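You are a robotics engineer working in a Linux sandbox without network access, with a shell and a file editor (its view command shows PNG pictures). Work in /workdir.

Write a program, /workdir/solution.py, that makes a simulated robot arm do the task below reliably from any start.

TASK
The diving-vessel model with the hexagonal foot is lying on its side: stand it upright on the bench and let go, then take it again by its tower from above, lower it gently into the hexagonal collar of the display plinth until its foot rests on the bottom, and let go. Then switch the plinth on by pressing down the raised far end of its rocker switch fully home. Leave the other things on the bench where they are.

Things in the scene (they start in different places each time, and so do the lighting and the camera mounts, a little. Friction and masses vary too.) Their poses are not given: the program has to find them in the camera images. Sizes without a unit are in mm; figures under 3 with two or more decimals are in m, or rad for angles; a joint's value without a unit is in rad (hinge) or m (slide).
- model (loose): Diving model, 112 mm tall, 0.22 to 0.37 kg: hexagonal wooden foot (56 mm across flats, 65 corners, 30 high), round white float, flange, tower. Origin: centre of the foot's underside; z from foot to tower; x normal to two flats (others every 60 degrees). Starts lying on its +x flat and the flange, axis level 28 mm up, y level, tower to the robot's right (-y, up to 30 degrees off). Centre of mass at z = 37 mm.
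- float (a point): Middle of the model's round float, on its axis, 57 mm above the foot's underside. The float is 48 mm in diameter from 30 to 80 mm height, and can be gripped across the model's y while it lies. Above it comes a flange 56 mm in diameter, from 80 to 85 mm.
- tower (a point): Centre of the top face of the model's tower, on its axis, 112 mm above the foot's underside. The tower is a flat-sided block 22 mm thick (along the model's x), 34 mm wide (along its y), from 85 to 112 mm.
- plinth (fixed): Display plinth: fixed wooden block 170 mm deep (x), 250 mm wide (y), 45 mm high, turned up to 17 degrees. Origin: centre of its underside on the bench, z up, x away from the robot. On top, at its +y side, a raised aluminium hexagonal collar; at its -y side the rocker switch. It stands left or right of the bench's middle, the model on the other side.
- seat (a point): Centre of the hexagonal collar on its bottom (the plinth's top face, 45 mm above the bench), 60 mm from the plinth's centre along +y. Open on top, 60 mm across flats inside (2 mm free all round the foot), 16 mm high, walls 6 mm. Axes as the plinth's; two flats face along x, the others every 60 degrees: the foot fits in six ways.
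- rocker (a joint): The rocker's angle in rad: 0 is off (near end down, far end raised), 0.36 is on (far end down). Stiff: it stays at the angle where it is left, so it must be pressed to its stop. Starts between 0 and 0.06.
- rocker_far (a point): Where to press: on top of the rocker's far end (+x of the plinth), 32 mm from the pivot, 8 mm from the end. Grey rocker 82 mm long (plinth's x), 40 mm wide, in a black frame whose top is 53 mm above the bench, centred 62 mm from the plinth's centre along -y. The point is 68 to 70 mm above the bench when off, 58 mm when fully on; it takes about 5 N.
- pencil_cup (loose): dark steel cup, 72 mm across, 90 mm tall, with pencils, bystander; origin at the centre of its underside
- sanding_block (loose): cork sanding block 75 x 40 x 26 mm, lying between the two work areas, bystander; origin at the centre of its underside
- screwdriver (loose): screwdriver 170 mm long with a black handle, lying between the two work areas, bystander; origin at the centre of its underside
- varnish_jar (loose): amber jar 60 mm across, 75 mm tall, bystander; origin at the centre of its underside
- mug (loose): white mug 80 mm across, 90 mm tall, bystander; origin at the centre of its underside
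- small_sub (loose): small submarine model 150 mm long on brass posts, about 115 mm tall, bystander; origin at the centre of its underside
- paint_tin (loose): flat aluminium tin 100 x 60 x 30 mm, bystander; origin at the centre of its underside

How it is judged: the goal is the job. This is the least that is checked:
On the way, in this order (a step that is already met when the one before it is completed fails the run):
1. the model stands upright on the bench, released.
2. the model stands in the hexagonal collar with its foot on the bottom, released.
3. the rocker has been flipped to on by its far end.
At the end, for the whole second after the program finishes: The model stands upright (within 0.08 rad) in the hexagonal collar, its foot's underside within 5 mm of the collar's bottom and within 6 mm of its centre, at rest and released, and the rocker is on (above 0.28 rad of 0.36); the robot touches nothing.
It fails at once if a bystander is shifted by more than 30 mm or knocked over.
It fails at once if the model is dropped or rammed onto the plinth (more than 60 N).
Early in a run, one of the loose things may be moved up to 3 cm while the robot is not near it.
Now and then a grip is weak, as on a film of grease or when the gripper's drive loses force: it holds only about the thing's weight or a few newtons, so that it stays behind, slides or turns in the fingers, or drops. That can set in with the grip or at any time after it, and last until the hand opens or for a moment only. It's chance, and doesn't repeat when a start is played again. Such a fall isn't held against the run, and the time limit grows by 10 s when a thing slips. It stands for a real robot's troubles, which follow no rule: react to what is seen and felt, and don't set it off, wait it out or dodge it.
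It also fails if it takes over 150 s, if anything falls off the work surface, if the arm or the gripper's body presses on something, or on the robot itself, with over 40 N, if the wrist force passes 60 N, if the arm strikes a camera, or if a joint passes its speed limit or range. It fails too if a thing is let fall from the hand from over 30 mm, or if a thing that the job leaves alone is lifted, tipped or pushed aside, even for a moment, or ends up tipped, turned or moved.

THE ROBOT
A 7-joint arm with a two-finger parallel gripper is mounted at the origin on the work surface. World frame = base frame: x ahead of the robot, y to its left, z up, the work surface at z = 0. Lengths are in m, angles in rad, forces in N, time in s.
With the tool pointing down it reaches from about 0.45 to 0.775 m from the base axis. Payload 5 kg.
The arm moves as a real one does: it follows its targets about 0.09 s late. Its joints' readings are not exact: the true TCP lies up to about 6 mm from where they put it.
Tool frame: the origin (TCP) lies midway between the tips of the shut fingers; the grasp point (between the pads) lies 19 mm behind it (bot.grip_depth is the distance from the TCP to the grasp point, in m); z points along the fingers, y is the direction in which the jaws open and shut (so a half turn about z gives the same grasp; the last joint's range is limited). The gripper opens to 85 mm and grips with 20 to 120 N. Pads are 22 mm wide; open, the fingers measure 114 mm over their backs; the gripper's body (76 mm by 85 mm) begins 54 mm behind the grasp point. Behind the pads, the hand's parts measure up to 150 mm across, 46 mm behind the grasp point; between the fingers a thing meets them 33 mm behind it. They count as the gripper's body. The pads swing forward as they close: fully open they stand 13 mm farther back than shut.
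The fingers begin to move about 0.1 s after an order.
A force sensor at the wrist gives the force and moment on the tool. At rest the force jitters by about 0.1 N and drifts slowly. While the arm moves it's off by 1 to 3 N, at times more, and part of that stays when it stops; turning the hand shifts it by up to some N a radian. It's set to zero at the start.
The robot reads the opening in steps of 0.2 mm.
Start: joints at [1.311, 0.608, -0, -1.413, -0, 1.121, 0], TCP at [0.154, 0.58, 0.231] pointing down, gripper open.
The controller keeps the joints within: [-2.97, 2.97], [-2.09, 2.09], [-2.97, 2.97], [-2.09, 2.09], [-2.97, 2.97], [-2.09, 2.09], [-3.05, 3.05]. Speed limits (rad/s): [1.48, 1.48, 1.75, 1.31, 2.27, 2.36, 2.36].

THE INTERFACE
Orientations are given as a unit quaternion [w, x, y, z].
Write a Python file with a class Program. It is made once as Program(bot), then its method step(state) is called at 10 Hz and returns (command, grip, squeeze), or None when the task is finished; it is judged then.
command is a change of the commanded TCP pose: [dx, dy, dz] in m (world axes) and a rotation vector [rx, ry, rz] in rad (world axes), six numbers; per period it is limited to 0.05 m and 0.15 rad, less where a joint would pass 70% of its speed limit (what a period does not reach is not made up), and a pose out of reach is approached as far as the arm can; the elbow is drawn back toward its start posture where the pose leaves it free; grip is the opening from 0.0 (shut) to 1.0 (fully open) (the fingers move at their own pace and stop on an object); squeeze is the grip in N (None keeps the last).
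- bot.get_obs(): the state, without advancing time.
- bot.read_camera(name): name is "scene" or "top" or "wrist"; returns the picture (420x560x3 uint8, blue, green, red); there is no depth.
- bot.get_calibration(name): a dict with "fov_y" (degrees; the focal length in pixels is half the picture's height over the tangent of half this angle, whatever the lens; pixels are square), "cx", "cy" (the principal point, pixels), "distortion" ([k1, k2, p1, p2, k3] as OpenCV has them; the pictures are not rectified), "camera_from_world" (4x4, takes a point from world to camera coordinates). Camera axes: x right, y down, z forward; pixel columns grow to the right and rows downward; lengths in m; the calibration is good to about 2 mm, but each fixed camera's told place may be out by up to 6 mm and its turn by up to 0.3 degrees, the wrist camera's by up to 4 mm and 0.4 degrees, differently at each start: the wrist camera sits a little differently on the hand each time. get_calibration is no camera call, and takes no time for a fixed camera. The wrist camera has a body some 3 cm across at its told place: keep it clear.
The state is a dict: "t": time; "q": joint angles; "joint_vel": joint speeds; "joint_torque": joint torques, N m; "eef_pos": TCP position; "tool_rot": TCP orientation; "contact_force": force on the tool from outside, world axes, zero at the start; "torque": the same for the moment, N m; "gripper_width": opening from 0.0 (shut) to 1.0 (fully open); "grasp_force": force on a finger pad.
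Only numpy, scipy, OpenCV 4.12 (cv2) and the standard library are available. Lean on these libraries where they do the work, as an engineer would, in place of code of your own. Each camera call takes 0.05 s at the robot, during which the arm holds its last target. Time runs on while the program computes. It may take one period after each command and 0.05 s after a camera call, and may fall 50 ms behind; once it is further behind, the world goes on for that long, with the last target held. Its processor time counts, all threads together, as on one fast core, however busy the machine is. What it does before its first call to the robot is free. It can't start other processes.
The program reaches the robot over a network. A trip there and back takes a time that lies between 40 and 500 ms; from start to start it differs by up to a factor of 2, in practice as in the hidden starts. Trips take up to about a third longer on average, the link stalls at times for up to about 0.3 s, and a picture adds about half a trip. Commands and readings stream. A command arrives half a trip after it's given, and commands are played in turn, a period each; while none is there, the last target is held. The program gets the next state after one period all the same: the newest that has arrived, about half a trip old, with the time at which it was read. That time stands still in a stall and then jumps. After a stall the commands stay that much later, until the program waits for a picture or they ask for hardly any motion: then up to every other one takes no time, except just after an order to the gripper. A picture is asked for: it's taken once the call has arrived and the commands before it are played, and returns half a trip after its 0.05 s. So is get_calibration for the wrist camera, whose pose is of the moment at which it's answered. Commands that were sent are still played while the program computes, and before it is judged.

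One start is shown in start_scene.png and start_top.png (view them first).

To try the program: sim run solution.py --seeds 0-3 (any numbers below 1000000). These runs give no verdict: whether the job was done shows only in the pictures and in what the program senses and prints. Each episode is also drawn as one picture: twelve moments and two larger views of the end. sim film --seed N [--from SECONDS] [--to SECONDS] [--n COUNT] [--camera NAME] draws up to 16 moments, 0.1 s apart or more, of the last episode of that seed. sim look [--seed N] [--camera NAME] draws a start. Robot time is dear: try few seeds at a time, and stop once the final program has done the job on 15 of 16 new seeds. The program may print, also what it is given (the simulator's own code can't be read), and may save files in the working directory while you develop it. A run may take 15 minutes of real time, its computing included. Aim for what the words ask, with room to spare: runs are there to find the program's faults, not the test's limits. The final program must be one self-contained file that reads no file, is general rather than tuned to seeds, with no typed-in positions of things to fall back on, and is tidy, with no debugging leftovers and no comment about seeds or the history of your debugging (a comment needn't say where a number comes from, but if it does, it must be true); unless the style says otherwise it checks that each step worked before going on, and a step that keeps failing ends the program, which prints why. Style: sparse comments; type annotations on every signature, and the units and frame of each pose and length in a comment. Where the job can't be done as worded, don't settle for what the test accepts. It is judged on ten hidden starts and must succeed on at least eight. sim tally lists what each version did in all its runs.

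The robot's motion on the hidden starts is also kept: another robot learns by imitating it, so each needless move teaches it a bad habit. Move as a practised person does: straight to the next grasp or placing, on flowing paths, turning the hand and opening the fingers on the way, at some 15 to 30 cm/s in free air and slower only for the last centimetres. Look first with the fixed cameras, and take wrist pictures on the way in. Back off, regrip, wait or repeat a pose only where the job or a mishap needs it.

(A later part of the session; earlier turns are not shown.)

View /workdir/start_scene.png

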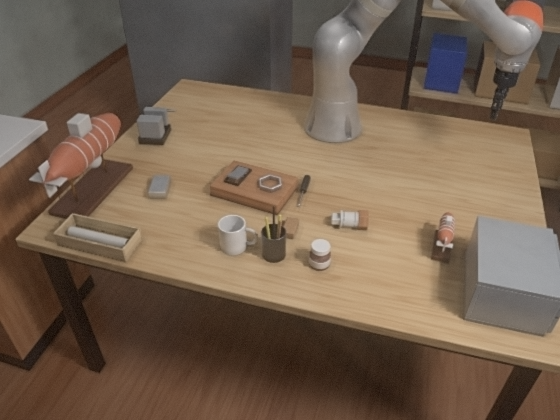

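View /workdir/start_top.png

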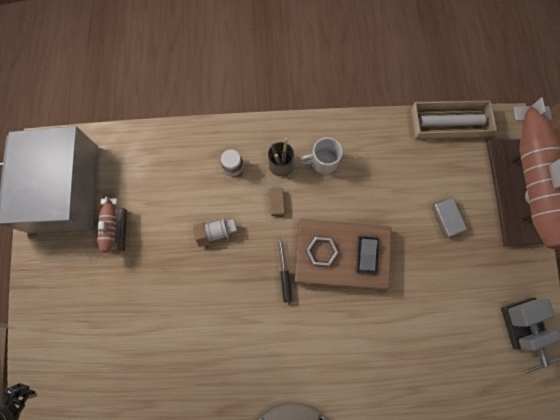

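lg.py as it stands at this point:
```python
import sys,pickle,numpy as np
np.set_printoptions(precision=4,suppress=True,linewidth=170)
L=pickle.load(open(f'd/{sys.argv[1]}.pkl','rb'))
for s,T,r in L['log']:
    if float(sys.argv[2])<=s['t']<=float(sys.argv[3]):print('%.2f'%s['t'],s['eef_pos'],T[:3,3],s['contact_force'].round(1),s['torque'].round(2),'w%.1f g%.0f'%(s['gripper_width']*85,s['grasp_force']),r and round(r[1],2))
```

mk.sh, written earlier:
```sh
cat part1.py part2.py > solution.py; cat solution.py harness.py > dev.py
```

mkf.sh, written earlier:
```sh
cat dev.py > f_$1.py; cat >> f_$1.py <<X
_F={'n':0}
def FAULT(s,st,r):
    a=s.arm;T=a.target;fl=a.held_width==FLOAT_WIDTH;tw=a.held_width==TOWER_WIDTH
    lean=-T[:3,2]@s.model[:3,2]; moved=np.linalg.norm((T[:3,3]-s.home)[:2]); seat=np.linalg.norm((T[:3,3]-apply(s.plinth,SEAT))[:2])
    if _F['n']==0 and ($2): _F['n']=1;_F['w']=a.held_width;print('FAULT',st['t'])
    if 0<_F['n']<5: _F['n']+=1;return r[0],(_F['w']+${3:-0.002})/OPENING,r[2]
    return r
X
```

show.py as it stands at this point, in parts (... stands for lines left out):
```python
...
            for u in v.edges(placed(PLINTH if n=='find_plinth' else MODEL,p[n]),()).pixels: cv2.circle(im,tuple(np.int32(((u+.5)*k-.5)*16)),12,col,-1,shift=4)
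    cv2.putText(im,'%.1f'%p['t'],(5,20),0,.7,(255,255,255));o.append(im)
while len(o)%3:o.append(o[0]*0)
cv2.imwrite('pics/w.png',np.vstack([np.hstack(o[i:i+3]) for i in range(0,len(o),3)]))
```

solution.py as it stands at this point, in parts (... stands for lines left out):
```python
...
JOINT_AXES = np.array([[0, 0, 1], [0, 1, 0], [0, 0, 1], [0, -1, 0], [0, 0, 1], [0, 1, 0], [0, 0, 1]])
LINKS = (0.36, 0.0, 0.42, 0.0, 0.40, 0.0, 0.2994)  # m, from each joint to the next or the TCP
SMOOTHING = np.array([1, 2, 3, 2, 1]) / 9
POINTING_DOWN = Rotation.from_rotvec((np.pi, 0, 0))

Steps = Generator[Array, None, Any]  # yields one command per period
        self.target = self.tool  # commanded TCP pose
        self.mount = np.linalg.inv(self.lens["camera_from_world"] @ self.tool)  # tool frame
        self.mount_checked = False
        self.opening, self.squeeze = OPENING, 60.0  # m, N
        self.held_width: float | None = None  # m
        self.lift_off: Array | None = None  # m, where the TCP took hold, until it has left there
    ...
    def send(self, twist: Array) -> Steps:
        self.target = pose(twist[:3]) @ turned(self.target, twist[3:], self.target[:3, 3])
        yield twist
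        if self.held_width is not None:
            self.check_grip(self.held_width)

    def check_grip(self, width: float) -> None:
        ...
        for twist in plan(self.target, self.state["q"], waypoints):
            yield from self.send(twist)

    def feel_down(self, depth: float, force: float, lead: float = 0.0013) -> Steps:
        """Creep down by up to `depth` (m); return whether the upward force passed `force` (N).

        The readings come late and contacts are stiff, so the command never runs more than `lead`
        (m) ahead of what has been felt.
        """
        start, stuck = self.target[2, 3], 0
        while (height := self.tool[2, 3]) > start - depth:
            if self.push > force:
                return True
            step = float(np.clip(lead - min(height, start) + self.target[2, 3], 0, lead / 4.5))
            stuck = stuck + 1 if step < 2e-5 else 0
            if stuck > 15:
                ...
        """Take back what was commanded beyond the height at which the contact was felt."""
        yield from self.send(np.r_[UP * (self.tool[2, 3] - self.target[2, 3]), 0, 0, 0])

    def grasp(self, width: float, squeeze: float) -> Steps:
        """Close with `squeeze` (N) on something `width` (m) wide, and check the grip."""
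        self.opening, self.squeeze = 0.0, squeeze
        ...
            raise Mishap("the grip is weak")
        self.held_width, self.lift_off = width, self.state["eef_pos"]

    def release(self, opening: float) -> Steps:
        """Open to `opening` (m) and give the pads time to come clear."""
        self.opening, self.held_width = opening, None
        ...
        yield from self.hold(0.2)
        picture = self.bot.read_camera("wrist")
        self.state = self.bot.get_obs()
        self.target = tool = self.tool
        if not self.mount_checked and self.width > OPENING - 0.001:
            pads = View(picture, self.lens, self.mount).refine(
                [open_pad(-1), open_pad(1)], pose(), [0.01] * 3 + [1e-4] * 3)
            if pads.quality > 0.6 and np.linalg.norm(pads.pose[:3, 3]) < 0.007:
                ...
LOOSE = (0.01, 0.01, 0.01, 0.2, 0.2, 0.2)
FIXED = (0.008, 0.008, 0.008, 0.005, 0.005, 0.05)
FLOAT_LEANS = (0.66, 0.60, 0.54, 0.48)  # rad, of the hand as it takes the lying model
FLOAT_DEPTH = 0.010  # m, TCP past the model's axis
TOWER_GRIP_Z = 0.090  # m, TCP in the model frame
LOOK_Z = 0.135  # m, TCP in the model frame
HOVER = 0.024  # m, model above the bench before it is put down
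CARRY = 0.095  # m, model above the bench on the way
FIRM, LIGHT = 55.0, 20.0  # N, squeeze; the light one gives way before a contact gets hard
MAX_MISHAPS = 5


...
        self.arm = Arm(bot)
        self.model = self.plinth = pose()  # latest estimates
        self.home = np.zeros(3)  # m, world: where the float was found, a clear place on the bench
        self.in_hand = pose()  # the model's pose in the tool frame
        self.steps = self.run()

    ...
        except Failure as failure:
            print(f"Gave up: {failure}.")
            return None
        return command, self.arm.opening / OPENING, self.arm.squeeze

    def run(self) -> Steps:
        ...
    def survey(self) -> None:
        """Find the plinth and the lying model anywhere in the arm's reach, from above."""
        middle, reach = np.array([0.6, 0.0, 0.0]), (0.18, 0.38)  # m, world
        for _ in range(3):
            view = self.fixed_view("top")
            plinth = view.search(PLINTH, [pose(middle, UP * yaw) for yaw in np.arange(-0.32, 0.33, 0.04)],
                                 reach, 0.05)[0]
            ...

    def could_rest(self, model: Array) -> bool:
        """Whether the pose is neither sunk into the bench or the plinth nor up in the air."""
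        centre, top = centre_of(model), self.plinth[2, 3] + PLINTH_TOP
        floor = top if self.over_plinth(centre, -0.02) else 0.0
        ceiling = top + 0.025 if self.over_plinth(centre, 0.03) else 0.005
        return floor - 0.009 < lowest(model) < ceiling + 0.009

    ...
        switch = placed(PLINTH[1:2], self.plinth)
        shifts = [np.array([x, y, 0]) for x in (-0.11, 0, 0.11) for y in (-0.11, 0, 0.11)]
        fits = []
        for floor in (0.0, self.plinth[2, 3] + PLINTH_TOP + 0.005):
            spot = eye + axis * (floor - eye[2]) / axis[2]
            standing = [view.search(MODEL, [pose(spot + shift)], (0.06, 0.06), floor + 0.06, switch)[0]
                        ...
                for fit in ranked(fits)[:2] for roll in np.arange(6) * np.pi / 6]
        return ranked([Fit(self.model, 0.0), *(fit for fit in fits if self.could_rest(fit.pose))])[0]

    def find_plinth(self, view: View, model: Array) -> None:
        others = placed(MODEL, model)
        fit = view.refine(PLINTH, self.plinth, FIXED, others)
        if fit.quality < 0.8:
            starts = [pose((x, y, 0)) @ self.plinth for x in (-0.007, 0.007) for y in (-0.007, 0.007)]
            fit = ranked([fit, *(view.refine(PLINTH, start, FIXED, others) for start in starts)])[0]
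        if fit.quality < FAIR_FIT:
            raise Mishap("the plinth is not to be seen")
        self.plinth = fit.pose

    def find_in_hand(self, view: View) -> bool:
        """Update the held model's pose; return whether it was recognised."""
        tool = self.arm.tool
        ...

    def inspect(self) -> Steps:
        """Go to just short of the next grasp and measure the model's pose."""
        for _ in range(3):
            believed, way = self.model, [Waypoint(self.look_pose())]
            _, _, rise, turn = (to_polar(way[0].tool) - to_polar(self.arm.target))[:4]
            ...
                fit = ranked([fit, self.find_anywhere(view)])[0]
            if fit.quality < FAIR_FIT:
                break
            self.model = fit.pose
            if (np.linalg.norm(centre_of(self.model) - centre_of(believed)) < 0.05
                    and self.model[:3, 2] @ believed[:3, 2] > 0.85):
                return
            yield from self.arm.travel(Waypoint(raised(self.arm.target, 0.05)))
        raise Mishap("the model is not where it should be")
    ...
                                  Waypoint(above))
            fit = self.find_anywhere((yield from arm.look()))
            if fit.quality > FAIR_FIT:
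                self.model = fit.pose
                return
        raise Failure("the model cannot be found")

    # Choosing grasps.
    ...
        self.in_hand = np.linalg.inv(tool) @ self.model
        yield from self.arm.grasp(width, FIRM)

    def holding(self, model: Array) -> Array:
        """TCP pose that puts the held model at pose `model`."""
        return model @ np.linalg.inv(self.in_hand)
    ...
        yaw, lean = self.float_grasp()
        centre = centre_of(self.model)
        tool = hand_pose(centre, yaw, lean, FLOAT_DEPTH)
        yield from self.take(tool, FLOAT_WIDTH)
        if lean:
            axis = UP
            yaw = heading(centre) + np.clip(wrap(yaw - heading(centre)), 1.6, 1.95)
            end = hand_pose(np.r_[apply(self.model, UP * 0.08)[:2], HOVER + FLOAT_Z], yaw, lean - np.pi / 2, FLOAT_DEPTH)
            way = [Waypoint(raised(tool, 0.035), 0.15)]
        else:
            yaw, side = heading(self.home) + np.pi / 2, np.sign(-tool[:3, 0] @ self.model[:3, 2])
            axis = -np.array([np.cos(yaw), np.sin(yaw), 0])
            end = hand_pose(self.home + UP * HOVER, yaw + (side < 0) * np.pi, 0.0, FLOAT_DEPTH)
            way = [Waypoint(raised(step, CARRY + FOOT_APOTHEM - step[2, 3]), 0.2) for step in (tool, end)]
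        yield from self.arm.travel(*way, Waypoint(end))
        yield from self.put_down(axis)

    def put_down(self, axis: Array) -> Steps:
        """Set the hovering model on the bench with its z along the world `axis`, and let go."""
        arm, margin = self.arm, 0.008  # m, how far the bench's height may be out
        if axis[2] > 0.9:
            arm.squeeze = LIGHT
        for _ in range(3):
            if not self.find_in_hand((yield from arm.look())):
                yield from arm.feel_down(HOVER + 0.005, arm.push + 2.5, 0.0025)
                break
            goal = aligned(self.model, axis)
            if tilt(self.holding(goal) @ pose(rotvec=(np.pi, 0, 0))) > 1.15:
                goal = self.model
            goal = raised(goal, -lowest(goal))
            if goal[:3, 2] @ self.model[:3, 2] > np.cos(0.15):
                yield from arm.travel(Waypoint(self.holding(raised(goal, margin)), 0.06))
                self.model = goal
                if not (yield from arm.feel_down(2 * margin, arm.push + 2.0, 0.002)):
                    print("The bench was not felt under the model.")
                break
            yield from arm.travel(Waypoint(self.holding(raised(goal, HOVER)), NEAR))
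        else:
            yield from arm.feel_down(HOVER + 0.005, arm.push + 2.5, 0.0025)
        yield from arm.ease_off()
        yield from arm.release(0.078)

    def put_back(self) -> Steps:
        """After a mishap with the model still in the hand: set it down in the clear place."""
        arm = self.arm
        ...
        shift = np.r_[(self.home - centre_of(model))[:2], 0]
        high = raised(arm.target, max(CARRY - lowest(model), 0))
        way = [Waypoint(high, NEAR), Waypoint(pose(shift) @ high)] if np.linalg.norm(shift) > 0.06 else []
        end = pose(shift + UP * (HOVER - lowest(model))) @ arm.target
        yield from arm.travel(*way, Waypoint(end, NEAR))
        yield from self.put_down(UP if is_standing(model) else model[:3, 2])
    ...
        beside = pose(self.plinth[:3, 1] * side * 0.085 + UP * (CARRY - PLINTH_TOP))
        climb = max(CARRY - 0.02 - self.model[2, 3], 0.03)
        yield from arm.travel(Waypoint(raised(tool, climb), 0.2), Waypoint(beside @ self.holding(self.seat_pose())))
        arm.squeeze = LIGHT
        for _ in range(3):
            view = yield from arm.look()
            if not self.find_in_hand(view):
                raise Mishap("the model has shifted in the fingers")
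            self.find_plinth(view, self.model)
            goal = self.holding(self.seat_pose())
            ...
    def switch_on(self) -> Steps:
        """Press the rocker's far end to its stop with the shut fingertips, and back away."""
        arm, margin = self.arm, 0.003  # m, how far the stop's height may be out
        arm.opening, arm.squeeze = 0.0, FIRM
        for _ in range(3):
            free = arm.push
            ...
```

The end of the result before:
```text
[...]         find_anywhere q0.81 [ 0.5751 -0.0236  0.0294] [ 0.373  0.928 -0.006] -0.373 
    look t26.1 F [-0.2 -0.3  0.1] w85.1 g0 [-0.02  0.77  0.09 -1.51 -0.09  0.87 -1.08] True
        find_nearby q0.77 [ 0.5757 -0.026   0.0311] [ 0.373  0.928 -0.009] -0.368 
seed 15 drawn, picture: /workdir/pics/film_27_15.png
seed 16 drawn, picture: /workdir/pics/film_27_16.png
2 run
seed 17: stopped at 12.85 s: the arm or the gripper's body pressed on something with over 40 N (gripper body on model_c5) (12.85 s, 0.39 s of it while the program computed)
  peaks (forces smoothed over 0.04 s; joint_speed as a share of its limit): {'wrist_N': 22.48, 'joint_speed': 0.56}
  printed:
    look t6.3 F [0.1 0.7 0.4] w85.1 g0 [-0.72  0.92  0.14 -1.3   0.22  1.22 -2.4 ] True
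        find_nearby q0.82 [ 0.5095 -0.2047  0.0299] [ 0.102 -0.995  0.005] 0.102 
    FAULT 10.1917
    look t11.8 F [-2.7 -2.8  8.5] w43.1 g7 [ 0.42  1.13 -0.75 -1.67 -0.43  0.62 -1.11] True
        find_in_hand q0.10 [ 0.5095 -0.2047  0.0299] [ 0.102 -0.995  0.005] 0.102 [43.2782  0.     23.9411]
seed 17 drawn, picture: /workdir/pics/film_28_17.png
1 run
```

```bash
cd /workdir; ls -t d | head -5; python3 show.py $(ls -t d | sed -n 1p | sed s/.pkl//); cp pics/w.png pics/w0.png; python3 lg.py $(ls -t d | sed -n 1p | sed s/.pkl//) 9.8 12 | cut -c1-130; for i in 2 3; do n=$(ls -t d | sed -n ${i}p | sed s/.pkl//); python3 show.py $n 3; cp pics/w.png pics/w$i.png; done; python3 -c "
import cv2,numpy as np
cv2.imwrite('pics/w.png',np.vstack([cv2.imread(f'pics/w{i}.png') for i in (0,2,3)]))"; python3 lg.py $(ls -t d | sed -n 4p | sed s/.pkl//) 9.5 13| cut -c1-130; sim film --seed 16 --from 26.8 --to 27.9 --n 6 --camera wrist
```

View /workdir/pics/w.png

```text
r510_-238.pkl
r534_-264.pkl
r594_160.pkl
r602_166.pkl
r520_-220.pkl
9.82 [ 0.5151 -0.2636  0.0608] [ 0.5165 -0.2807  0.0683] [-0.2 -0.9 -2.5] [-0.48 -0.04 -0.02] w46.3 g56 0.0
9.92 [ 0.5152 -0.2662  0.0618] [ 0.5165 -0.2823  0.069 ] [ 0.6  0.1 -1.9] [-0.3  -0.02 -0.01] w46.3 g56 0.0
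10.09 [ 0.5154 -0.2705  0.0635] [ 0.5166 -0.284   0.0697] [-0.1  0.6 -3.6] [ 0.01 -0.01  0.01] w46.3 g56 0.0
10.19 [ 0.5156 -0.2726  0.0645] [ 0.5167 -0.2859  0.0704] [-0.5  0.4 -3. ] [ 0.16 -0.01  0.01] w46.3 g56 0.66
10.29 [ 0.5157 -0.2745  0.0653] [ 0.5168 -0.2878  0.0712] [-0.3  0.5 -3.3] [ 0.3 -0.   0. ] w46.3 g56 0.66
10.29 [ 0.5157 -0.2745  0.0653] [ 0.5168 -0.2897  0.0719] [-0.3  0.5 -3.3] [ 0.3 -0.   0. ] w46.3 g56 0.66
10.37 [ 0.5158 -0.2759  0.0658] [ 0.5169 -0.2912  0.0725] [-0.2 -0.9 -2.2] [ 0.42 -0.01 -0.01] w46.3 g56 0.66
10.47 [ 0.5159 -0.2776  0.0665] [ 0.5169 -0.2919  0.0728] [-0.1 -0.4 -3.1] [ 0.53 -0.   -0.02] w46.3 g56 0.0
10.65 [ 0.5161 -0.2806  0.0677] [ 0.5169 -0.2921  0.0729] [-0.1  0.  -3. ] [ 0.72 -0.03 -0.01] w46.3 g56 0.0
10.79 [ 0.5162 -0.283   0.0686] [ 0.5169 -0.2921  0.0729] [-0.2  0.3 -3.4] [ 0.87 -0.02 -0.01] w46.3 g56 0.0
10.86 [ 0.5162 -0.2842  0.069 ] [ 0.5169 -0.2921  0.0729] [-0.  -0.8 -3. ] [ 0.95 -0.04 -0.01] w46.3 g56 0.0
10.88 [ 0.5161 -0.2845  0.0691] [ 0.5166 -0.2926  0.0727] [-0.4  0.1 -3.1] [ 0.98 -0.03 -0.01] w46.3 g56 0.0
10.49 [0.6311 0.1193 0.0727] [0.6311 0.1193 0.07  ] [ 0.   0.3 -3.7] [ 1.37  0.37 -0.01] w46.3 g57 0.0
10.63 [0.6311 0.1193 0.0727] [0.6311 0.1192 0.066 ] [ 0.1  0.4 -3.9] [ 1.36  0.38 -0.01] w46.3 g57 0.0
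10.78 [0.6311 0.1193 0.0727] [0.6311 0.1191 0.0607] [-0.4  0.5 -3.6] [ 1.36  0.38 -0.  ] w46.3 g57 0.0
10.88 [0.6311 0.1193 0.0727] [0.6311 0.1191 0.0553] [-0.2  0.4 -3.5] [ 1.35  0.37 -0.01] w46.3 g57 0.0
10.95 [0.6311 0.1193 0.0727] [0.6311 0.119  0.0511] [-0.3  0.5 -3.7] [ 1.37  0.35 -0.02] w46.3 g57 0.0
11.05 [0.6311 0.1193 0.0726] [0.6311 0.119  0.0488] [-0.1  0.4 -3.2] [1.35 0.35 0.02] w46.3 g57 0.0
11.17 [0.6311 0.1193 0.0717] [0.6311 0.119  0.048 ] [-0.3 -0.2 -3.1] [ 1.36  0.36 -0.  ] w46.3 g57 0.0
11.27 [0.6312 0.1193 0.0695] [0.6311 0.119  0.0479] [ 0.3  0.  -2.9] [ 1.36  0.39 -0.01] w46.3 g57 0.0
11.38 [0.6312 0.1192 0.0651] [0.6311 0.119  0.0475] [ 0.2 -0.2 -2.8] [1.37 0.39 0.02] w46.3 g57 0.0
11.47 [0.631  0.1191 0.0612] [0.6311 0.119  0.047 ] [-0.   0.  -4.8] [1.43 0.41 0.01] w46.3 g57 0.0
11.54 [0.6311 0.1191 0.06  ] [0.6311 0.119  0.0466] [-0.3 -0.7 -1.8] [1.32 0.36 0.02] w46.3 g57 0.0
11.64 [0.6312 0.1191 0.0555] [0.6311 0.119  0.0461] [ 0.2  0.5 -3.6] [1.4  0.38 0.  ] w46.3 g57 0.0
11.77 [0.6314 0.1186 0.0526] [0.6311 0.119  0.0526] [-6.9  3.9 25.9] [-2.7  -0.38 -0.91] w46.3 g56 0.0
11.87 [0.6314 0.1188 0.0504] [0.6311 0.119  0.0526] [-9.5 10.3 41.1] [-4.22 -0.12 -0.74] w46.3 g56 0.92
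11.96 [0.6315 0.1189 0.0498] [0.6311 0.119  0.0526] [-8.8  8.7 34.5] [-3.19 -0.41 -1.02] w46.3 g55 0.92
12.06 [0.6315 0.1189 0.0497] [0.6311 0.119  0.0526] [-10.4   9.5  39.3] [-3.86 -0.43 -1.22] w46.3 g56 0.92
12.16 [0.6315 0.1189 0.0496] [0.6311 0.119  0.0526] [-13.1  11.6  47.1] [-4.83 -0.42 -1.5 ] w46.3 g57 0.92
12.26 [0.6316 0.119  0.0492] [0.6311 0.1191 0.0536] [-10.3   9.7  42.3] [-4.59 -1.05 -1.03] w46.3 g56 0.92
12.34 [0.6316 0.1189 0.0491] [0.631  0.1194 0.0568] [-13.6  12.4  51.5] [-5.48 -0.67 -1.62] w46.3 g57 0.92
12.44 [0.6316 0.119  0.0495] [0.6308 0.12   0.0632] [-4.7  4.4 20.7] [-1.59 -0.39 -0.59] w46.3 g54 0.92
12.57 [0.6312 0.119  0.0523] [0.6305 0.1208 0.0718] [ 0.2 -0.1 -2.6] [ 1.31  0.37 -0.01] w46.9 g30 0.92
12.68 [0.6312 0.1189 0.0527] [0.6302 0.1217 0.0815] [ 0.4 -0.2  0.2] [0.84 0.23 0.  ] w60.6 g0 0.92
12.77 [0.6312 0.1189 0.0528] [0.6299 0.1226 0.0912] [ 0.1 -0.   0.2] [ 0.87  0.23 -0.  ] w73.5 g0 0.92
12.87 [0.6312 0.1189 0.0527] [0.6296 0.1235 0.1008] [-0.1  0.3 -0.2] [ 0.87  0.24 -0.02] w77.9 g0 0.92
12.97 [0.6311 0.119  0.0529] [0.6293 0.1244 0.1102] [-0.3  0.4 -0.5] [ 0.85  0.25 -0.01] w77.9 g0 0.92
picture: /workdir/pics/part_0_16.png
```

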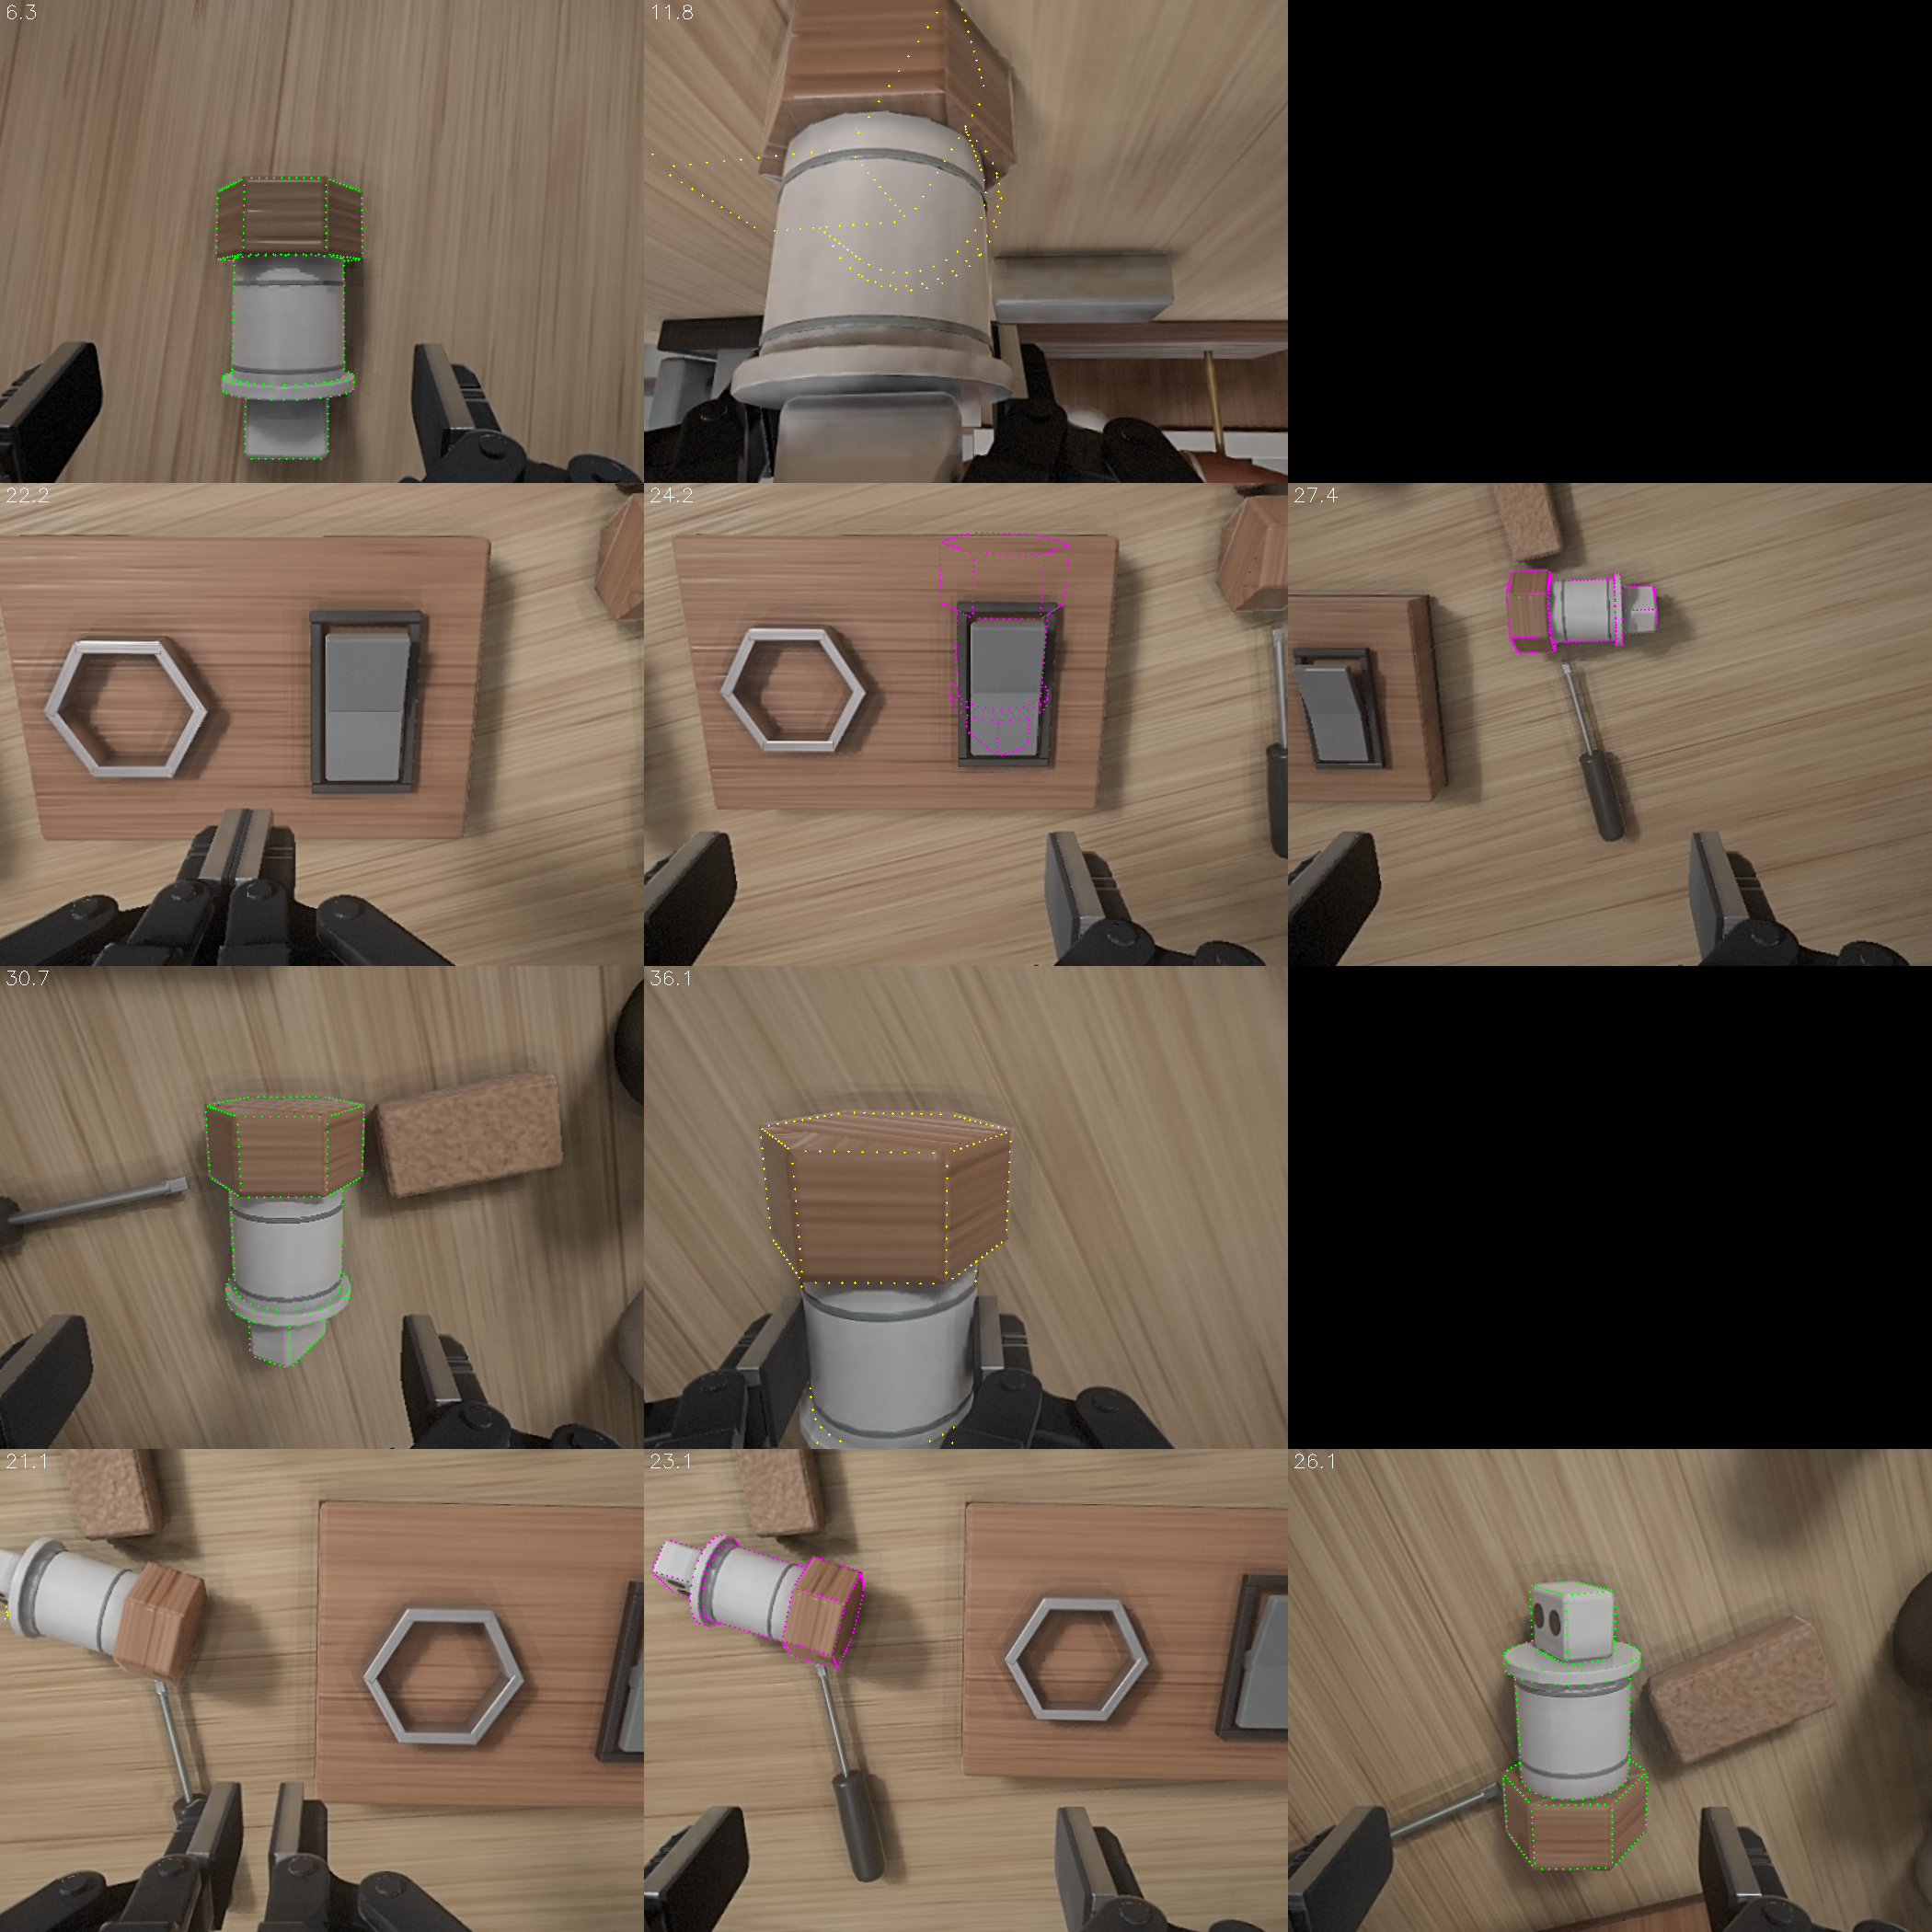

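```bash
cd /workdir; python3 - <<'E'
def rep(a,b):
    global s
    assert a in s,a
    s=s.replace(a,b)
s=open('part2.py').read()
rep("FIRM, LIGHT = 55.0, 20.0  # N, squeeze; the light one gives way before a contact gets hard\n","")
rep("POINTING_DOWN =","SQUEEZE = 35.0  # N; the model slides in this grip before a contact gets hard\nPOINTING_DOWN =")
rep("        arm.squeeze = LIGHT\n        for _ in range(3):\n            view","        for _ in range(3):\n            view")
rep("        if axis[2] > 0.9:\n            arm.squeeze = LIGHT\n","")
rep("arm.opening, arm.squeeze = 0.0, FIRM","arm.opening = 0.0")
rep("self.opening, self.squeeze = OPENING, 60.0  # m, N","self.opening = OPENING  # m")
rep("self.arm.squeeze","SQUEEZE")
a=s.index("    def grasp(");b=s.index("    def release")
s=s[:a]+'''    def grasp(self, width: float) -> Steps:
        """Close on something `width` (m) wide, and check the grip."""
        self.opening = 0.0
        for _ in range(20):
            yield from self.hold(PERIOD)
            if self.firm or self.width < width - 0.010:
                break
        if abs(self.width - width) > 0.010:
            raise Mishap("the fingers missed the model")
        if not self.firm:
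            raise Mishap("the grip is weak")
        self.held_width, self.lift_off = width, self.state["eef_pos"]

'''+s[b:]
a=s.index("        if self.held_width is not None:\n            self.check");b=s.index("    def hold(")
s=s[:a]+'''        self.check_grip()

    def check_grip(self) -> None:
        """Stop if the held model is gone, or if the grip weakens as it is lifted."""
        if self.held_width is None:
            return
        if self.width < self.held_width - (0.012 if self.firm else 0.004):
            self.held_width = None
            raise Mishap("the model slipped out of the fingers")
        if self.lift_off is None or np.linalg.norm(self.state["eef_pos"] - self.lift_off) > 0.012:
            self.lift_off = None
        elif not self.firm:
            self.lift_off = None
            raise Mishap("the grip has gone weak")

'''+s[b:]
rep('''    def send(''','''    @property
    def firm(self) -> bool:
        return self.state["grasp_force"] > 0.65 * SQUEEZE

    def send(''')
rep("        self.target = tool = self.tool\n","        self.target = tool = self.tool\n        self.check_grip()\n")
rep("        self.in_hand = pose()","        self.bench = 0.0  # m, the bench's height as the arm reads it\n        self.in_hand = pose()")
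rep('''            self.model = fit.pose
            if (np''','''            self.model = fit.pose
            if abs(lowest(self.model)) < 0.015:
                self.bench = centre_of(self.model)[2] - (FLOAT_Z if is_standing(self.model) else FOOT_APOTHEM)
            if (np''')
rep("centre_of(model), self.plinth[2, 3] + PLINTH_TOP","centre_of(model), self.bench + PLINTH_TOP")
rep("else 0.0\n        ceiling","else self.bench\n        ceiling");rep("else 0.005","else self.bench + 0.005")
rep("(0.0, self.plinth[2, 3] + PLINTH_TOP + 0.005)","(self.bench, self.bench + PLINTH_TOP + 0.005)")
rep("HOVER + FLOAT_Z]","self.bench + HOVER + FLOAT_Z]");rep("self.home + UP * HOVER","self.home + UP * (self.bench + HOVER)")
rep("(HOVER - lowest(model))","(self.bench + HOVER - lowest(model))");rep("raised(goal, -lowest(goal))","raised(goal, self.bench - lowest(goal))")
rep("HOVER = 0.024","HOVER = 0.023")
a=s.index("    def take(");b=s.index("    def holding")
s=s[:a]+'''    def take(self, tool: Array, width: float, cramped: bool = False) -> Steps:
        """Come down to TCP pose `tool` and close on a part of the model `width` (m) wide.

        Where other things may be in the fingers' way, the last centimetre is felt.
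        """
        arm = self.arm
        if not within_reach(tool):
            raise Failure("the model is out of reach")
        arm.opening = width + 0.020
        if cramped:
            tool = yield from self.feel_for_room(tool)
        else:
            yield from arm.travel(Waypoint(raised(tool, 0.025), 0.2), Waypoint(tool, NEAR))
        self.in_hand = np.linalg.inv(tool) @ self.model
        yield from arm.grasp(width)

    def feel_for_room(self, tool: Array) -> Steps:
        """Lower the fingers at or near TCP pose `tool`, along the float; return the pose reached."""
        arm = self.arm
        reach = arm.opening / 2 + 0.012  # m, to the fingertips' backs
        for shift in (0.0, -0.012, 0.012):
            place = pose(self.model[:3, 2] * shift) @ tool
            tips = apply(place, [(x, y, 0) for x in (-0.011, 0.011) for y in (-reach, reach)])
            if any(tip[2] < PLINTH_TOP and self.over_plinth(tip) for tip in tips):
                continue
            yield from arm.travel(Waypoint(raised(place, 0.03), 0.2), Waypoint(raised(place, 0.012), NEAR))
            if not (yield from arm.feel_down(0.012, arm.push + 5.0)):
                yield from arm.travel(Waypoint(raised(place, 0.002), SLOW))
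                return arm.target
            yield from arm.travel(Waypoint(raised(place, 0.03), NEAR))
        raise Failure("there is no room for the fingers beside the fallen model")

'''+s[b:]
rep("self.take(tool, FLOAT_WIDTH)","self.take(tool, FLOAT_WIDTH, cramped=not lean)")
a=s.index("    def put_down(");b=s.index("    def put_back")
s=s[:a]+'''    def put_down(self, axis: Array) -> Steps:
        """Set the hovering model on the bench with its z along the world `axis`, and let go."""
        arm, margin = self.arm, 0.0055  # m, how far the bench's height may be out
        near = False
        for _ in range(3):
            if not self.find_in_hand((yield from arm.look())):
                break
            goal = aligned(self.model, axis)
            if -self.holding(goal)[2, 2] < np.cos(MAX_LEAN):
                goal = self.model
            goal = raised(goal, self.bench - lowest(goal))
            near = goal[:3, 2] @ self.model[:3, 2] > np.cos(0.15)
            self.model = goal
            yield from arm.travel(Waypoint(self.holding(raised(goal, margin if near else HOVER)), 0.06))
            if near:
                break
        # The bench is felt when the model's weight comes off the hand.
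        if not (yield from arm.feel_down(2 * margin if near else HOVER, min(arm.push + 2.5, 2.0))):
            print("The bench was not felt under the model.")
        yield from arm.ease_off()
        yield from arm.release(0.078)

'''+s[b:]
rep("FLOAT_DEPTH = 0.010","MAX_LEAN = 1.15  # rad; any more brings the wrist camera too near the bench\nFLOAT_DEPTH = 0.010")
rep('''        fit = view.refine(PLINTH, self.plinth, FIXED, others)
        if fit.quality < 0.8:
            starts = [pose((x, y, 0)) @ self.plinth for x in (-0.007, 0.007) for y in (-0.007, 0.007)]
''','''        guess = raised(self.plinth, self.bench - self.plinth[2, 3])
        fit = view.refine(PLINTH, guess, FIXED, others)
        if fit.quality < 0.88:
            starts = [pose((x, y, 0)) @ guess for x in (-0.012, 0, 0.012) for y in (-0.012, 0, 0.012)]
''')
rep("    def feel_down(self, depth: float, force: float, lead: float = 0.0013)","    def feel_down(self, depth: float, force: float)")
rep("more than `lead`\n        (m) ahead","more than LEAD\n        ahead");rep("np.clip(lead - min(height, start) + self.target[2, 3], 0, lead / 4.5)","np.clip(LEAD - min(height, start) + self.target[2, 3], 0, LEAD / 4.5)")
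rep("POINTING_DOWN =","LEAD = 0.0013  # m\nPOINTING_DOWN =")
open('part2.py','w').write(s)
E
sh mk.sh; cat > t8.py <<'E'
from solution import *
import pickle,glob,time
rng=np.random.default_rng(0);np.set_printoptions(precision=1,suppress=True,linewidth=190)
for f in sorted(glob.glob('d/r*.pkl')):
    L=pickle.load(open(f,'rb'))['pics'];c=[p for p in L if 'find_plinth' in p and 'find_in_hand' in p]
    if not c:continue
    p=c[0];v=View(*p['raw'],fingers(p['tool'],p['width']));P=p['find_plinth'];g=Program.__new__(Program);e=[];t=time.process_time()
    for k in range(8):
        a=k*np.pi/4;g.plinth=turned(pose((.016*np.cos(a),.016*np.sin(a),0))@P,UP*rng.uniform(-.04,.04),P[:3,3]);g.bench=P[2,3]+rng.uniform(-.004,.003)
        try:g.find_plinth(v,p['find_in_hand']);e.append(np.linalg.norm(apply(g.plinth,SEAT)-apply(P,SEAT))*1e3)
        except Mishap:e.append(-1)
    print(f,np.array(e),'%.2f'%((time.process_time()-t)/8))
E
python3 t8.py;sh mkf.sh C "tw and abs(T[1,3])<0.1 and T[1,3]*s.plinth[1,3]>0.012" 0.006; sh mkf.sh E "fl and lean<-0.55" 0.008
sim run f_C.py --seeds 15-16; sim run f_E.py --seeds 17
```

```text
d/r476_-190.pkl [0.1 0.  0.  0.  0.1 0.  0.1 0.1] 0.03
d/r520_-220.pkl [0.1 0.  0.  0.  0.  0.1 0.1 0.1] 0.03
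d/r520_-240.pkl [0.1 0.  0.  0.  0.  0.  0.1 0.1] 0.02
d/r526_-206.pkl [0.  0.1 0.1 0.1 0.1 0.1 0.  0. ] 0.03
d/r538_154.pkl [0.1 0.1 0.  0.  0.  0.1 0.  0. ] 0.02
d/r544_194.pkl [0.1 0.1 0.1 0.  0.1 0.  0.  0.1] 0.02
d/r550_-212.pkl [0.1 0.  0.  0.  0.  0.  0.1 0.1] 0.02
d/r556_-264.pkl [0.  0.  0.1 0.1 0.  0.1 0.1 0.1] 0.02
d/r562_-246.pkl [0.1 0.  0.  0.  0.  0.  0.1 0.1] 0.02
d/r566_186.pkl [0.1 0.1 0.1 0.  0.  0.  0.  0. ] 0.02
d/r568_-222.pkl [0.  0.  0.  0.  0.  0.  0.  0.1] 0.02
d/r602_166.pkl [0.1 0.1 0.  0.  0.1 0.1 0.1 0.1] 0.02
d/r624_162.pkl [0.  0.  0.  0.  0.1 0.1 0.1 0.1] 0.02
seed 15: ran (112.95 s, 1.48 s of it while the program computed)
  peaks (forces smoothed over 0.04 s; joint_speed as a share of its limit): {'wrist_N': 27.12, 'joint_speed': 0.56}
  printed:
    look t6.6 F [-0.1  0.4  0.5] w85.1 g0 [-0.78  0.92  0.15 -1.31  0.28  1.14 -2.19] True
        find_nearby q0.82 [ 0.5584 -0.1964  0.0349] [-0.156 -0.988  0.006] -0.157 
    look t12.2 F [-0.1 -0.1 -2.3] w46.5 g36 [ 0.33  1.11 -0.62 -1.53 -0.5   0.8  -1.05] True
        find_in_hand q0.72 [ 0.5454 -0.2745  0.0306] [-0.003 -0.022  1.   ] -0.159 [43.5081 -0.5452 22.7861]
        feel True went 4.2 mm in 3.6s, F -2.1->1.8
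    look t19.6 F [-0.6  0.2  0.1] w77.9 g0 [-0.5   0.74  0.04 -1.44 -0.04  0.96 -1.85] True
        find_nearby q0.76 [ 0.5441 -0.2806  0.0093] [0.006 0.005 1.   ] -0.161 
    FAULT 23.0833
    At 25.1 s: the model slipped out of the fingers.
    look t26.9 F [ 0.3 -0.3  0.3] w85.1 g0 [ 0.46  0.66 -0.15 -1.37  0.1   1.12  0.57] True
        find_anywhere q0.00 [ 0.5441 -0.2806  0.0093] [0.006 0.005 1.   ] -0.161 
    look t29.8 F [-0.1 -0.2  0.6] w85.1 g0 [ 0.05  0.43 -0.14 -1.45  0.06  1.26  0.19] True
        find_anywhere q0.87 [0.5949 0.0407 0.0354] [-0.424 -0.905 -0.025] 2.753 
    look t33.1 F [-0.2  0.2  0.4] w85.1 g0 [-0.11  0.72  0.14 -1.59 -0.12  0.84 -1.06] True
        find_nearby q0.71 [0.5977 0.0359 0.0376] [-0.426 -0.905 -0.006] 2.713 
        feel False went 12.1 mm in 8.3s, F 1.1->0.4
    look t47.4 F [-0.2 -0.1 -1.8] w45.9 g36 [-0.45  0.85 -0.01 -1.52  0.01  0.77 -1.58] True
        find_in_hand q0.71 [ 0.5581 -0.2142  0.0572] [-0.451 -0.892  0.015] 2.646 [55.3247 -0.397  -7.0178]
        feel True went 5.2 mm in 3.7s, F -1.7->3.2
    look t54.6 F [-0.3 -0.3  0.4] w77.9 g0 [-0.87  0.84  0.26 -1.45  0.27  0.98 -1.96] True
        find_nearby q0.81 [ 0.5561 -0.2154  0.0351] [-0.436 -0.9    0.007] 2.677 
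    look t60.2 F [-0.3  0.1 -2.2] w46.5 g36 [ 0.18  1.12 -0.5  -1.39 -0.47  1.06 -0.95] True
        find_in_hand q0.73 [ 0.5216 -0.2865  0.0307] [-0.021 -0.013  1.   ] 1.650 [43.7463  0.052  22.857 ]
        feel True went 3.9 mm in 3.1s, F -2.0->1.4
    look t67.4 F [ 0.1 -0.2  0.2] w77.9 g0 [-0.38  0.71 -0.19 -1.5   0.15  0.94 -0.69] True
        find_nearby q0.81 [ 0.5167 -0.2892  0.0098] [ 0.003 -0.003  1.   ] 1.620 
    look t72.9 F [-0.1 -0.3 -2.1] w33.1 g35 [ 0.39  0.69 -0.05 -1.4   0.03  1.05  0.62] True
        find_in_hand q0.74 [0.577  0.2153 0.0947] [0.006 0.013 1.   ] 1.300 [ 0.0402  0.4185 90.224 ]
        find_plinth q0.93 [0.5826 0.2351 0.0113] [ 0.001 -0.001  1.   ] 1.290 
        feel False went 3.5 mm in 2.8s, F -1.4->-1.9
        feel True went 2.6 mm in 2.1s, F -1.4->0.9
    look t82.2 F [-0.3 -0.5  0.2] w55.9 g0 [ 0.45  0.8   0.   -1.19 -0.    1.15  0.74] True
        find_nearby q0.73 [0.5986 0.2922 0.0554] [0.009 0.009 1.   ] 1.287 
        feel False went 8.1 mm in 6.4s, F -0.4->5.1
    look t92.6 F [ 0.2 -0.1 -0. ] w0.0 g0 [ 0.32  0.62  0.   -1.55  0.    0.97  0.6 ] True
        rocker 0.36 [0.51, 0.53, 0.55, 0.59, 0.63, 0.69, 0.73]
    The rocker is not fully home.
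        feel False went 8.1 mm in 5.6s, F -0.5->0.3
    look t102.0 F [-0.1  0.   0.2] w0.0 g0 [ 0.32  0.62  0.   -1.55  0.    0.97  0.6 ] True
        rocker 0.36 [0.51, 0.52, 0.54, 0.57, 0.63, 0.7, 0.74]
    The rocker is not fully home.
        feel False went 8.0 mm in 5.5s, F 1.2->0.2
    look t111.3 F [-0.1 -0.1  0.3] w0.0 g0 [ 0.32  0.62  0.   -1.55  0.    0.97  0.6 ] True
        rocker 0.36 [0.51, 0.52, 0.54, 0.57, 0.63, 0.7, 0.74]
    The rocker is not fully home.
    Gave up: the rocker does not stay on.
    file r534_-264
seed 16: ran (81.14 s, 0.88 s of it while the program computed)
  peaks (forces smoothed over 0.04 s; joint_speed as a share of its limit): {'wrist_N': 26.22, 'joint_speed': 0.59}
  printed:
    look t5.1 F [-0.3 -0.3 -0.1] w85.1 g0 [-0.12  0.93  0.26 -1.3   0.22  1.09 -2.04] True
        find_nearby q0.77 [0.5712 0.1963 0.0308] [ 0.344 -0.939 -0.013] 0.351 
    look t10.3 F [ 0.  -0.1 -2.9] w46.7 g37 [ 0.9   1.14 -0.53 -1.4  -0.48  0.98 -1.  ] True
        find_in_hand q0.75 [0.5978 0.1224 0.0239] [ 0.008 -0.026  1.   ] 0.355 [45.2273 -0.4198 23.2513]
        feel True went 3.4 mm in 2.5s, F -2.1->1.4
    look t16.3 F [ 0.1 -0.6 -0.2] w77.9 g0 [ 0.18  0.74  0.03 -1.45 -0.03  0.95 -1.71] True
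        find_nearby q0.76 [0.5973 0.1215 0.0026] [ 0.006 -0.     1.   ] 0.369 
    FAULT 19.9
    At 21.4 s: the model slipped out of the fingers.
    look t23.1 F [-0.8  0.3 -0. ] w85.1 g0 [ 0.03  0.55 -0.24 -1.57  0.14  1.05 -0.17] True
        find_anywhere q0.83 [ 0.5735 -0.0204  0.0287] [ 0.218  0.976 -0.001] -0.218 
    look t26.4 F [ 0.2  0.1 -0.2] w85.1 g0 [-0.02  0.75  0.11 -1.54 -0.1   0.85 -1.22] True
        find_nearby q0.79 [ 0.5742 -0.0235  0.0309] [ 0.219  0.976 -0.008] -0.207 
        feel False went 12.1 mm in 7.3s, F 0.5->0.0
    look t40.6 F [-0.3  0.6 -3.2] w46.5 g37 [ 0.44  0.92 -0.28 -1.44  0.3   0.82  1.37] True
        find_in_hand q0.71 [0.5798 0.213  0.0488] [ 0.263 -0.964  0.022] -2.915 [-54.8547  -0.2213  -5.5356]
        feel True went 4.5 mm in 3.1s, F -3.8->0.4
    look t49.5 F [-0.  -0.   0.1] w77.9 g0 [-0.39  1.    0.7  -1.37 -0.18  1.   -1.66] True
        find_nearby q0.82 [0.5793 0.2095 0.03  ] [ 0.263 -0.965 -0.003] -2.869 
    look t54.6 F [-0.2 -0.2 -3.3] w46.7 g37 [ 0.82  1.14 -0.41 -1.32 -0.55  1.11 -0.93] True
        find_in_hand q0.78 [0.5995 0.134  0.0236] [ 0.005 -0.03   1.   ] 2.368 [45.3098 -0.3182 23.0348]
        feel True went 2.6 mm in 2.1s, F -3.0->-0.2
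    look t60.9 F [-0.2  0.3  0.3] w77.9 g0 [ 0.33  0.76 -0.17 -1.43  0.14  0.96 -0.68] True
        find_nearby q0.79 [0.5979 0.1332 0.0024] [0.001 0.005 1.   ] 2.386 
    look t65.2 F [-0.5  0.5 -3.6] w33.3 g35 [ 0.02  0.59 -0.23 -1.6   0.15  0.97 -0.18] True
        find_in_hand q0.81 [ 0.5537 -0.0797  0.0954] [-0.001  0.009  1.   ] 1.455 [-0.0128  0.3633 89.4249]
        find_plinth q0.94 [ 0.5424 -0.2185  0.003 ] [ 0. -0.  1.] 1.473 
        feel False went 3.7 mm in 2.6s, F -2.5->-3.4
        feel True went 1.7 mm in 1.7s, F -3.1->9.7
    look t73.8 F [-0.8  0.3 -0.1] w55.9 g0 [-0.27  0.6  -0.02 -1.56  0.02  0.98 -0.2 ] True
        find_nearby q0.75 [ 0.5478 -0.1589  0.0477] [0.009 0.008 1.   ] 1.494 
        feel True went 1.5 mm in 1.7s, F -1.1->12.0
    look t79.5 F [-0.8 -0.1 -0.3] w0.0 g0 [-0.49  0.66 -0.01 -1.51  0.    0.97 -0.4 ] True
        rocker 0.36 [0.35, 0.36, 0.39, 0.44, 0.49, 0.52, 0.54]
    Done: the model stands in the collar and the plinth is on.
    file r594_160
seed 15 drawn, picture: /workdir/pics/film_30_15.png
seed 16 drawn, picture: /workdir/pics/film_30_16.png
2 run
seed 17: ran (41.43 s, 0.88 s of it while the program computed)
  peaks (forces smoothed over 0.04 s; joint_speed as a share of its limit): {'wrist_N': 24.52, 'joint_speed': 0.59}
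  printed:
    look t6.3 F [0.1 0.7 0.4] w85.1 g0 [-0.72  0.92  0.14 -1.3   0.22  1.22 -2.4 ] True
        find_nearby q0.82 [ 0.5095 -0.2047  0.0299] [ 0.102 -0.995  0.005] 0.102 
    FAULT 10.1833
    look t11.8 F [-4.2  3.7 11.9] w53.9 g35 [ 0.42  1.13 -0.75 -1.67 -0.43  0.62 -1.11] True
        find_in_hand q0.10 [ 0.5095 -0.2047  0.0299] [ 0.102 -0.995  0.005] 0.102 [43.2782  0.     23.9411]
        feel True went 0.0 mm in 0.0s, F 11.9->11.9
    look t15.8 F [-0.1 -0.  -0.3] w77.9 g0 [-0.77  0.96  0.2  -1.23  0.16  1.26 -2.37] True
        find_nearby q0.16 [ 0.5092 -0.2008  0.0373] [ 0.105 -0.994  0.006] 0.105 
        find_anywhere q0.88 [ 0.5165 -0.2616  0.0034] [ 0.007 -0.009  1.   ] -3.128 
    look t18.9 F [-0.2 -0.   0.3] w77.9 g0 [-0.48  0.68  0.02 -1.55 -0.02  0.9  -2.04] True
        find_nearby q0.78 [ 0.517  -0.2623  0.0032] [-0.007  0.003  1.   ] -3.119 
    look t24.1 F [ 0.2 -0.2 -3. ] w33.3 g35 [ 0.43  0.69 -0.2  -1.41  0.15  1.05  0.28] True
        find_in_hand q0.75 [0.5838 0.185  0.0944] [-0.005  0.002  1.   ] 1.464 [-0.2709  0.4409 90.4661]
        find_plinth q0.96 [0.5909 0.2011 0.0043] [0. 0. 1.] 1.481 
        feel False went 3.7 mm in 2.6s, F -2.4->-2.6
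        feel True went 2.2 mm in 1.9s, F -3.0->-0.5
    look t32.9 F [ 0.6 -0.3  0.1] w55.9 g0 [ 0.42  0.77 -0.01 -1.26  0.01  1.11  0.5 ] True
        find_nearby q0.79 [0.5957 0.2608 0.0491] [0.005 0.001 1.   ] 1.512 
        feel True went 2.9 mm in 3.0s, F 0.0->15.4
    look t39.8 F [0.8 0.4 0.3] w0.0 g0 [ 0.25  0.65 -0.   -1.53  0.    0.97  0.33] True
        rocker 0.36 [0.41, 0.43, 0.45, 0.45, 0.52, 0.62, 0.67]
    Done: the model stands in the collar and the plinth is on.
    file r510_-238
seed 17 drawn, picture: /workdir/pics/film_31_17.png
1 run
```

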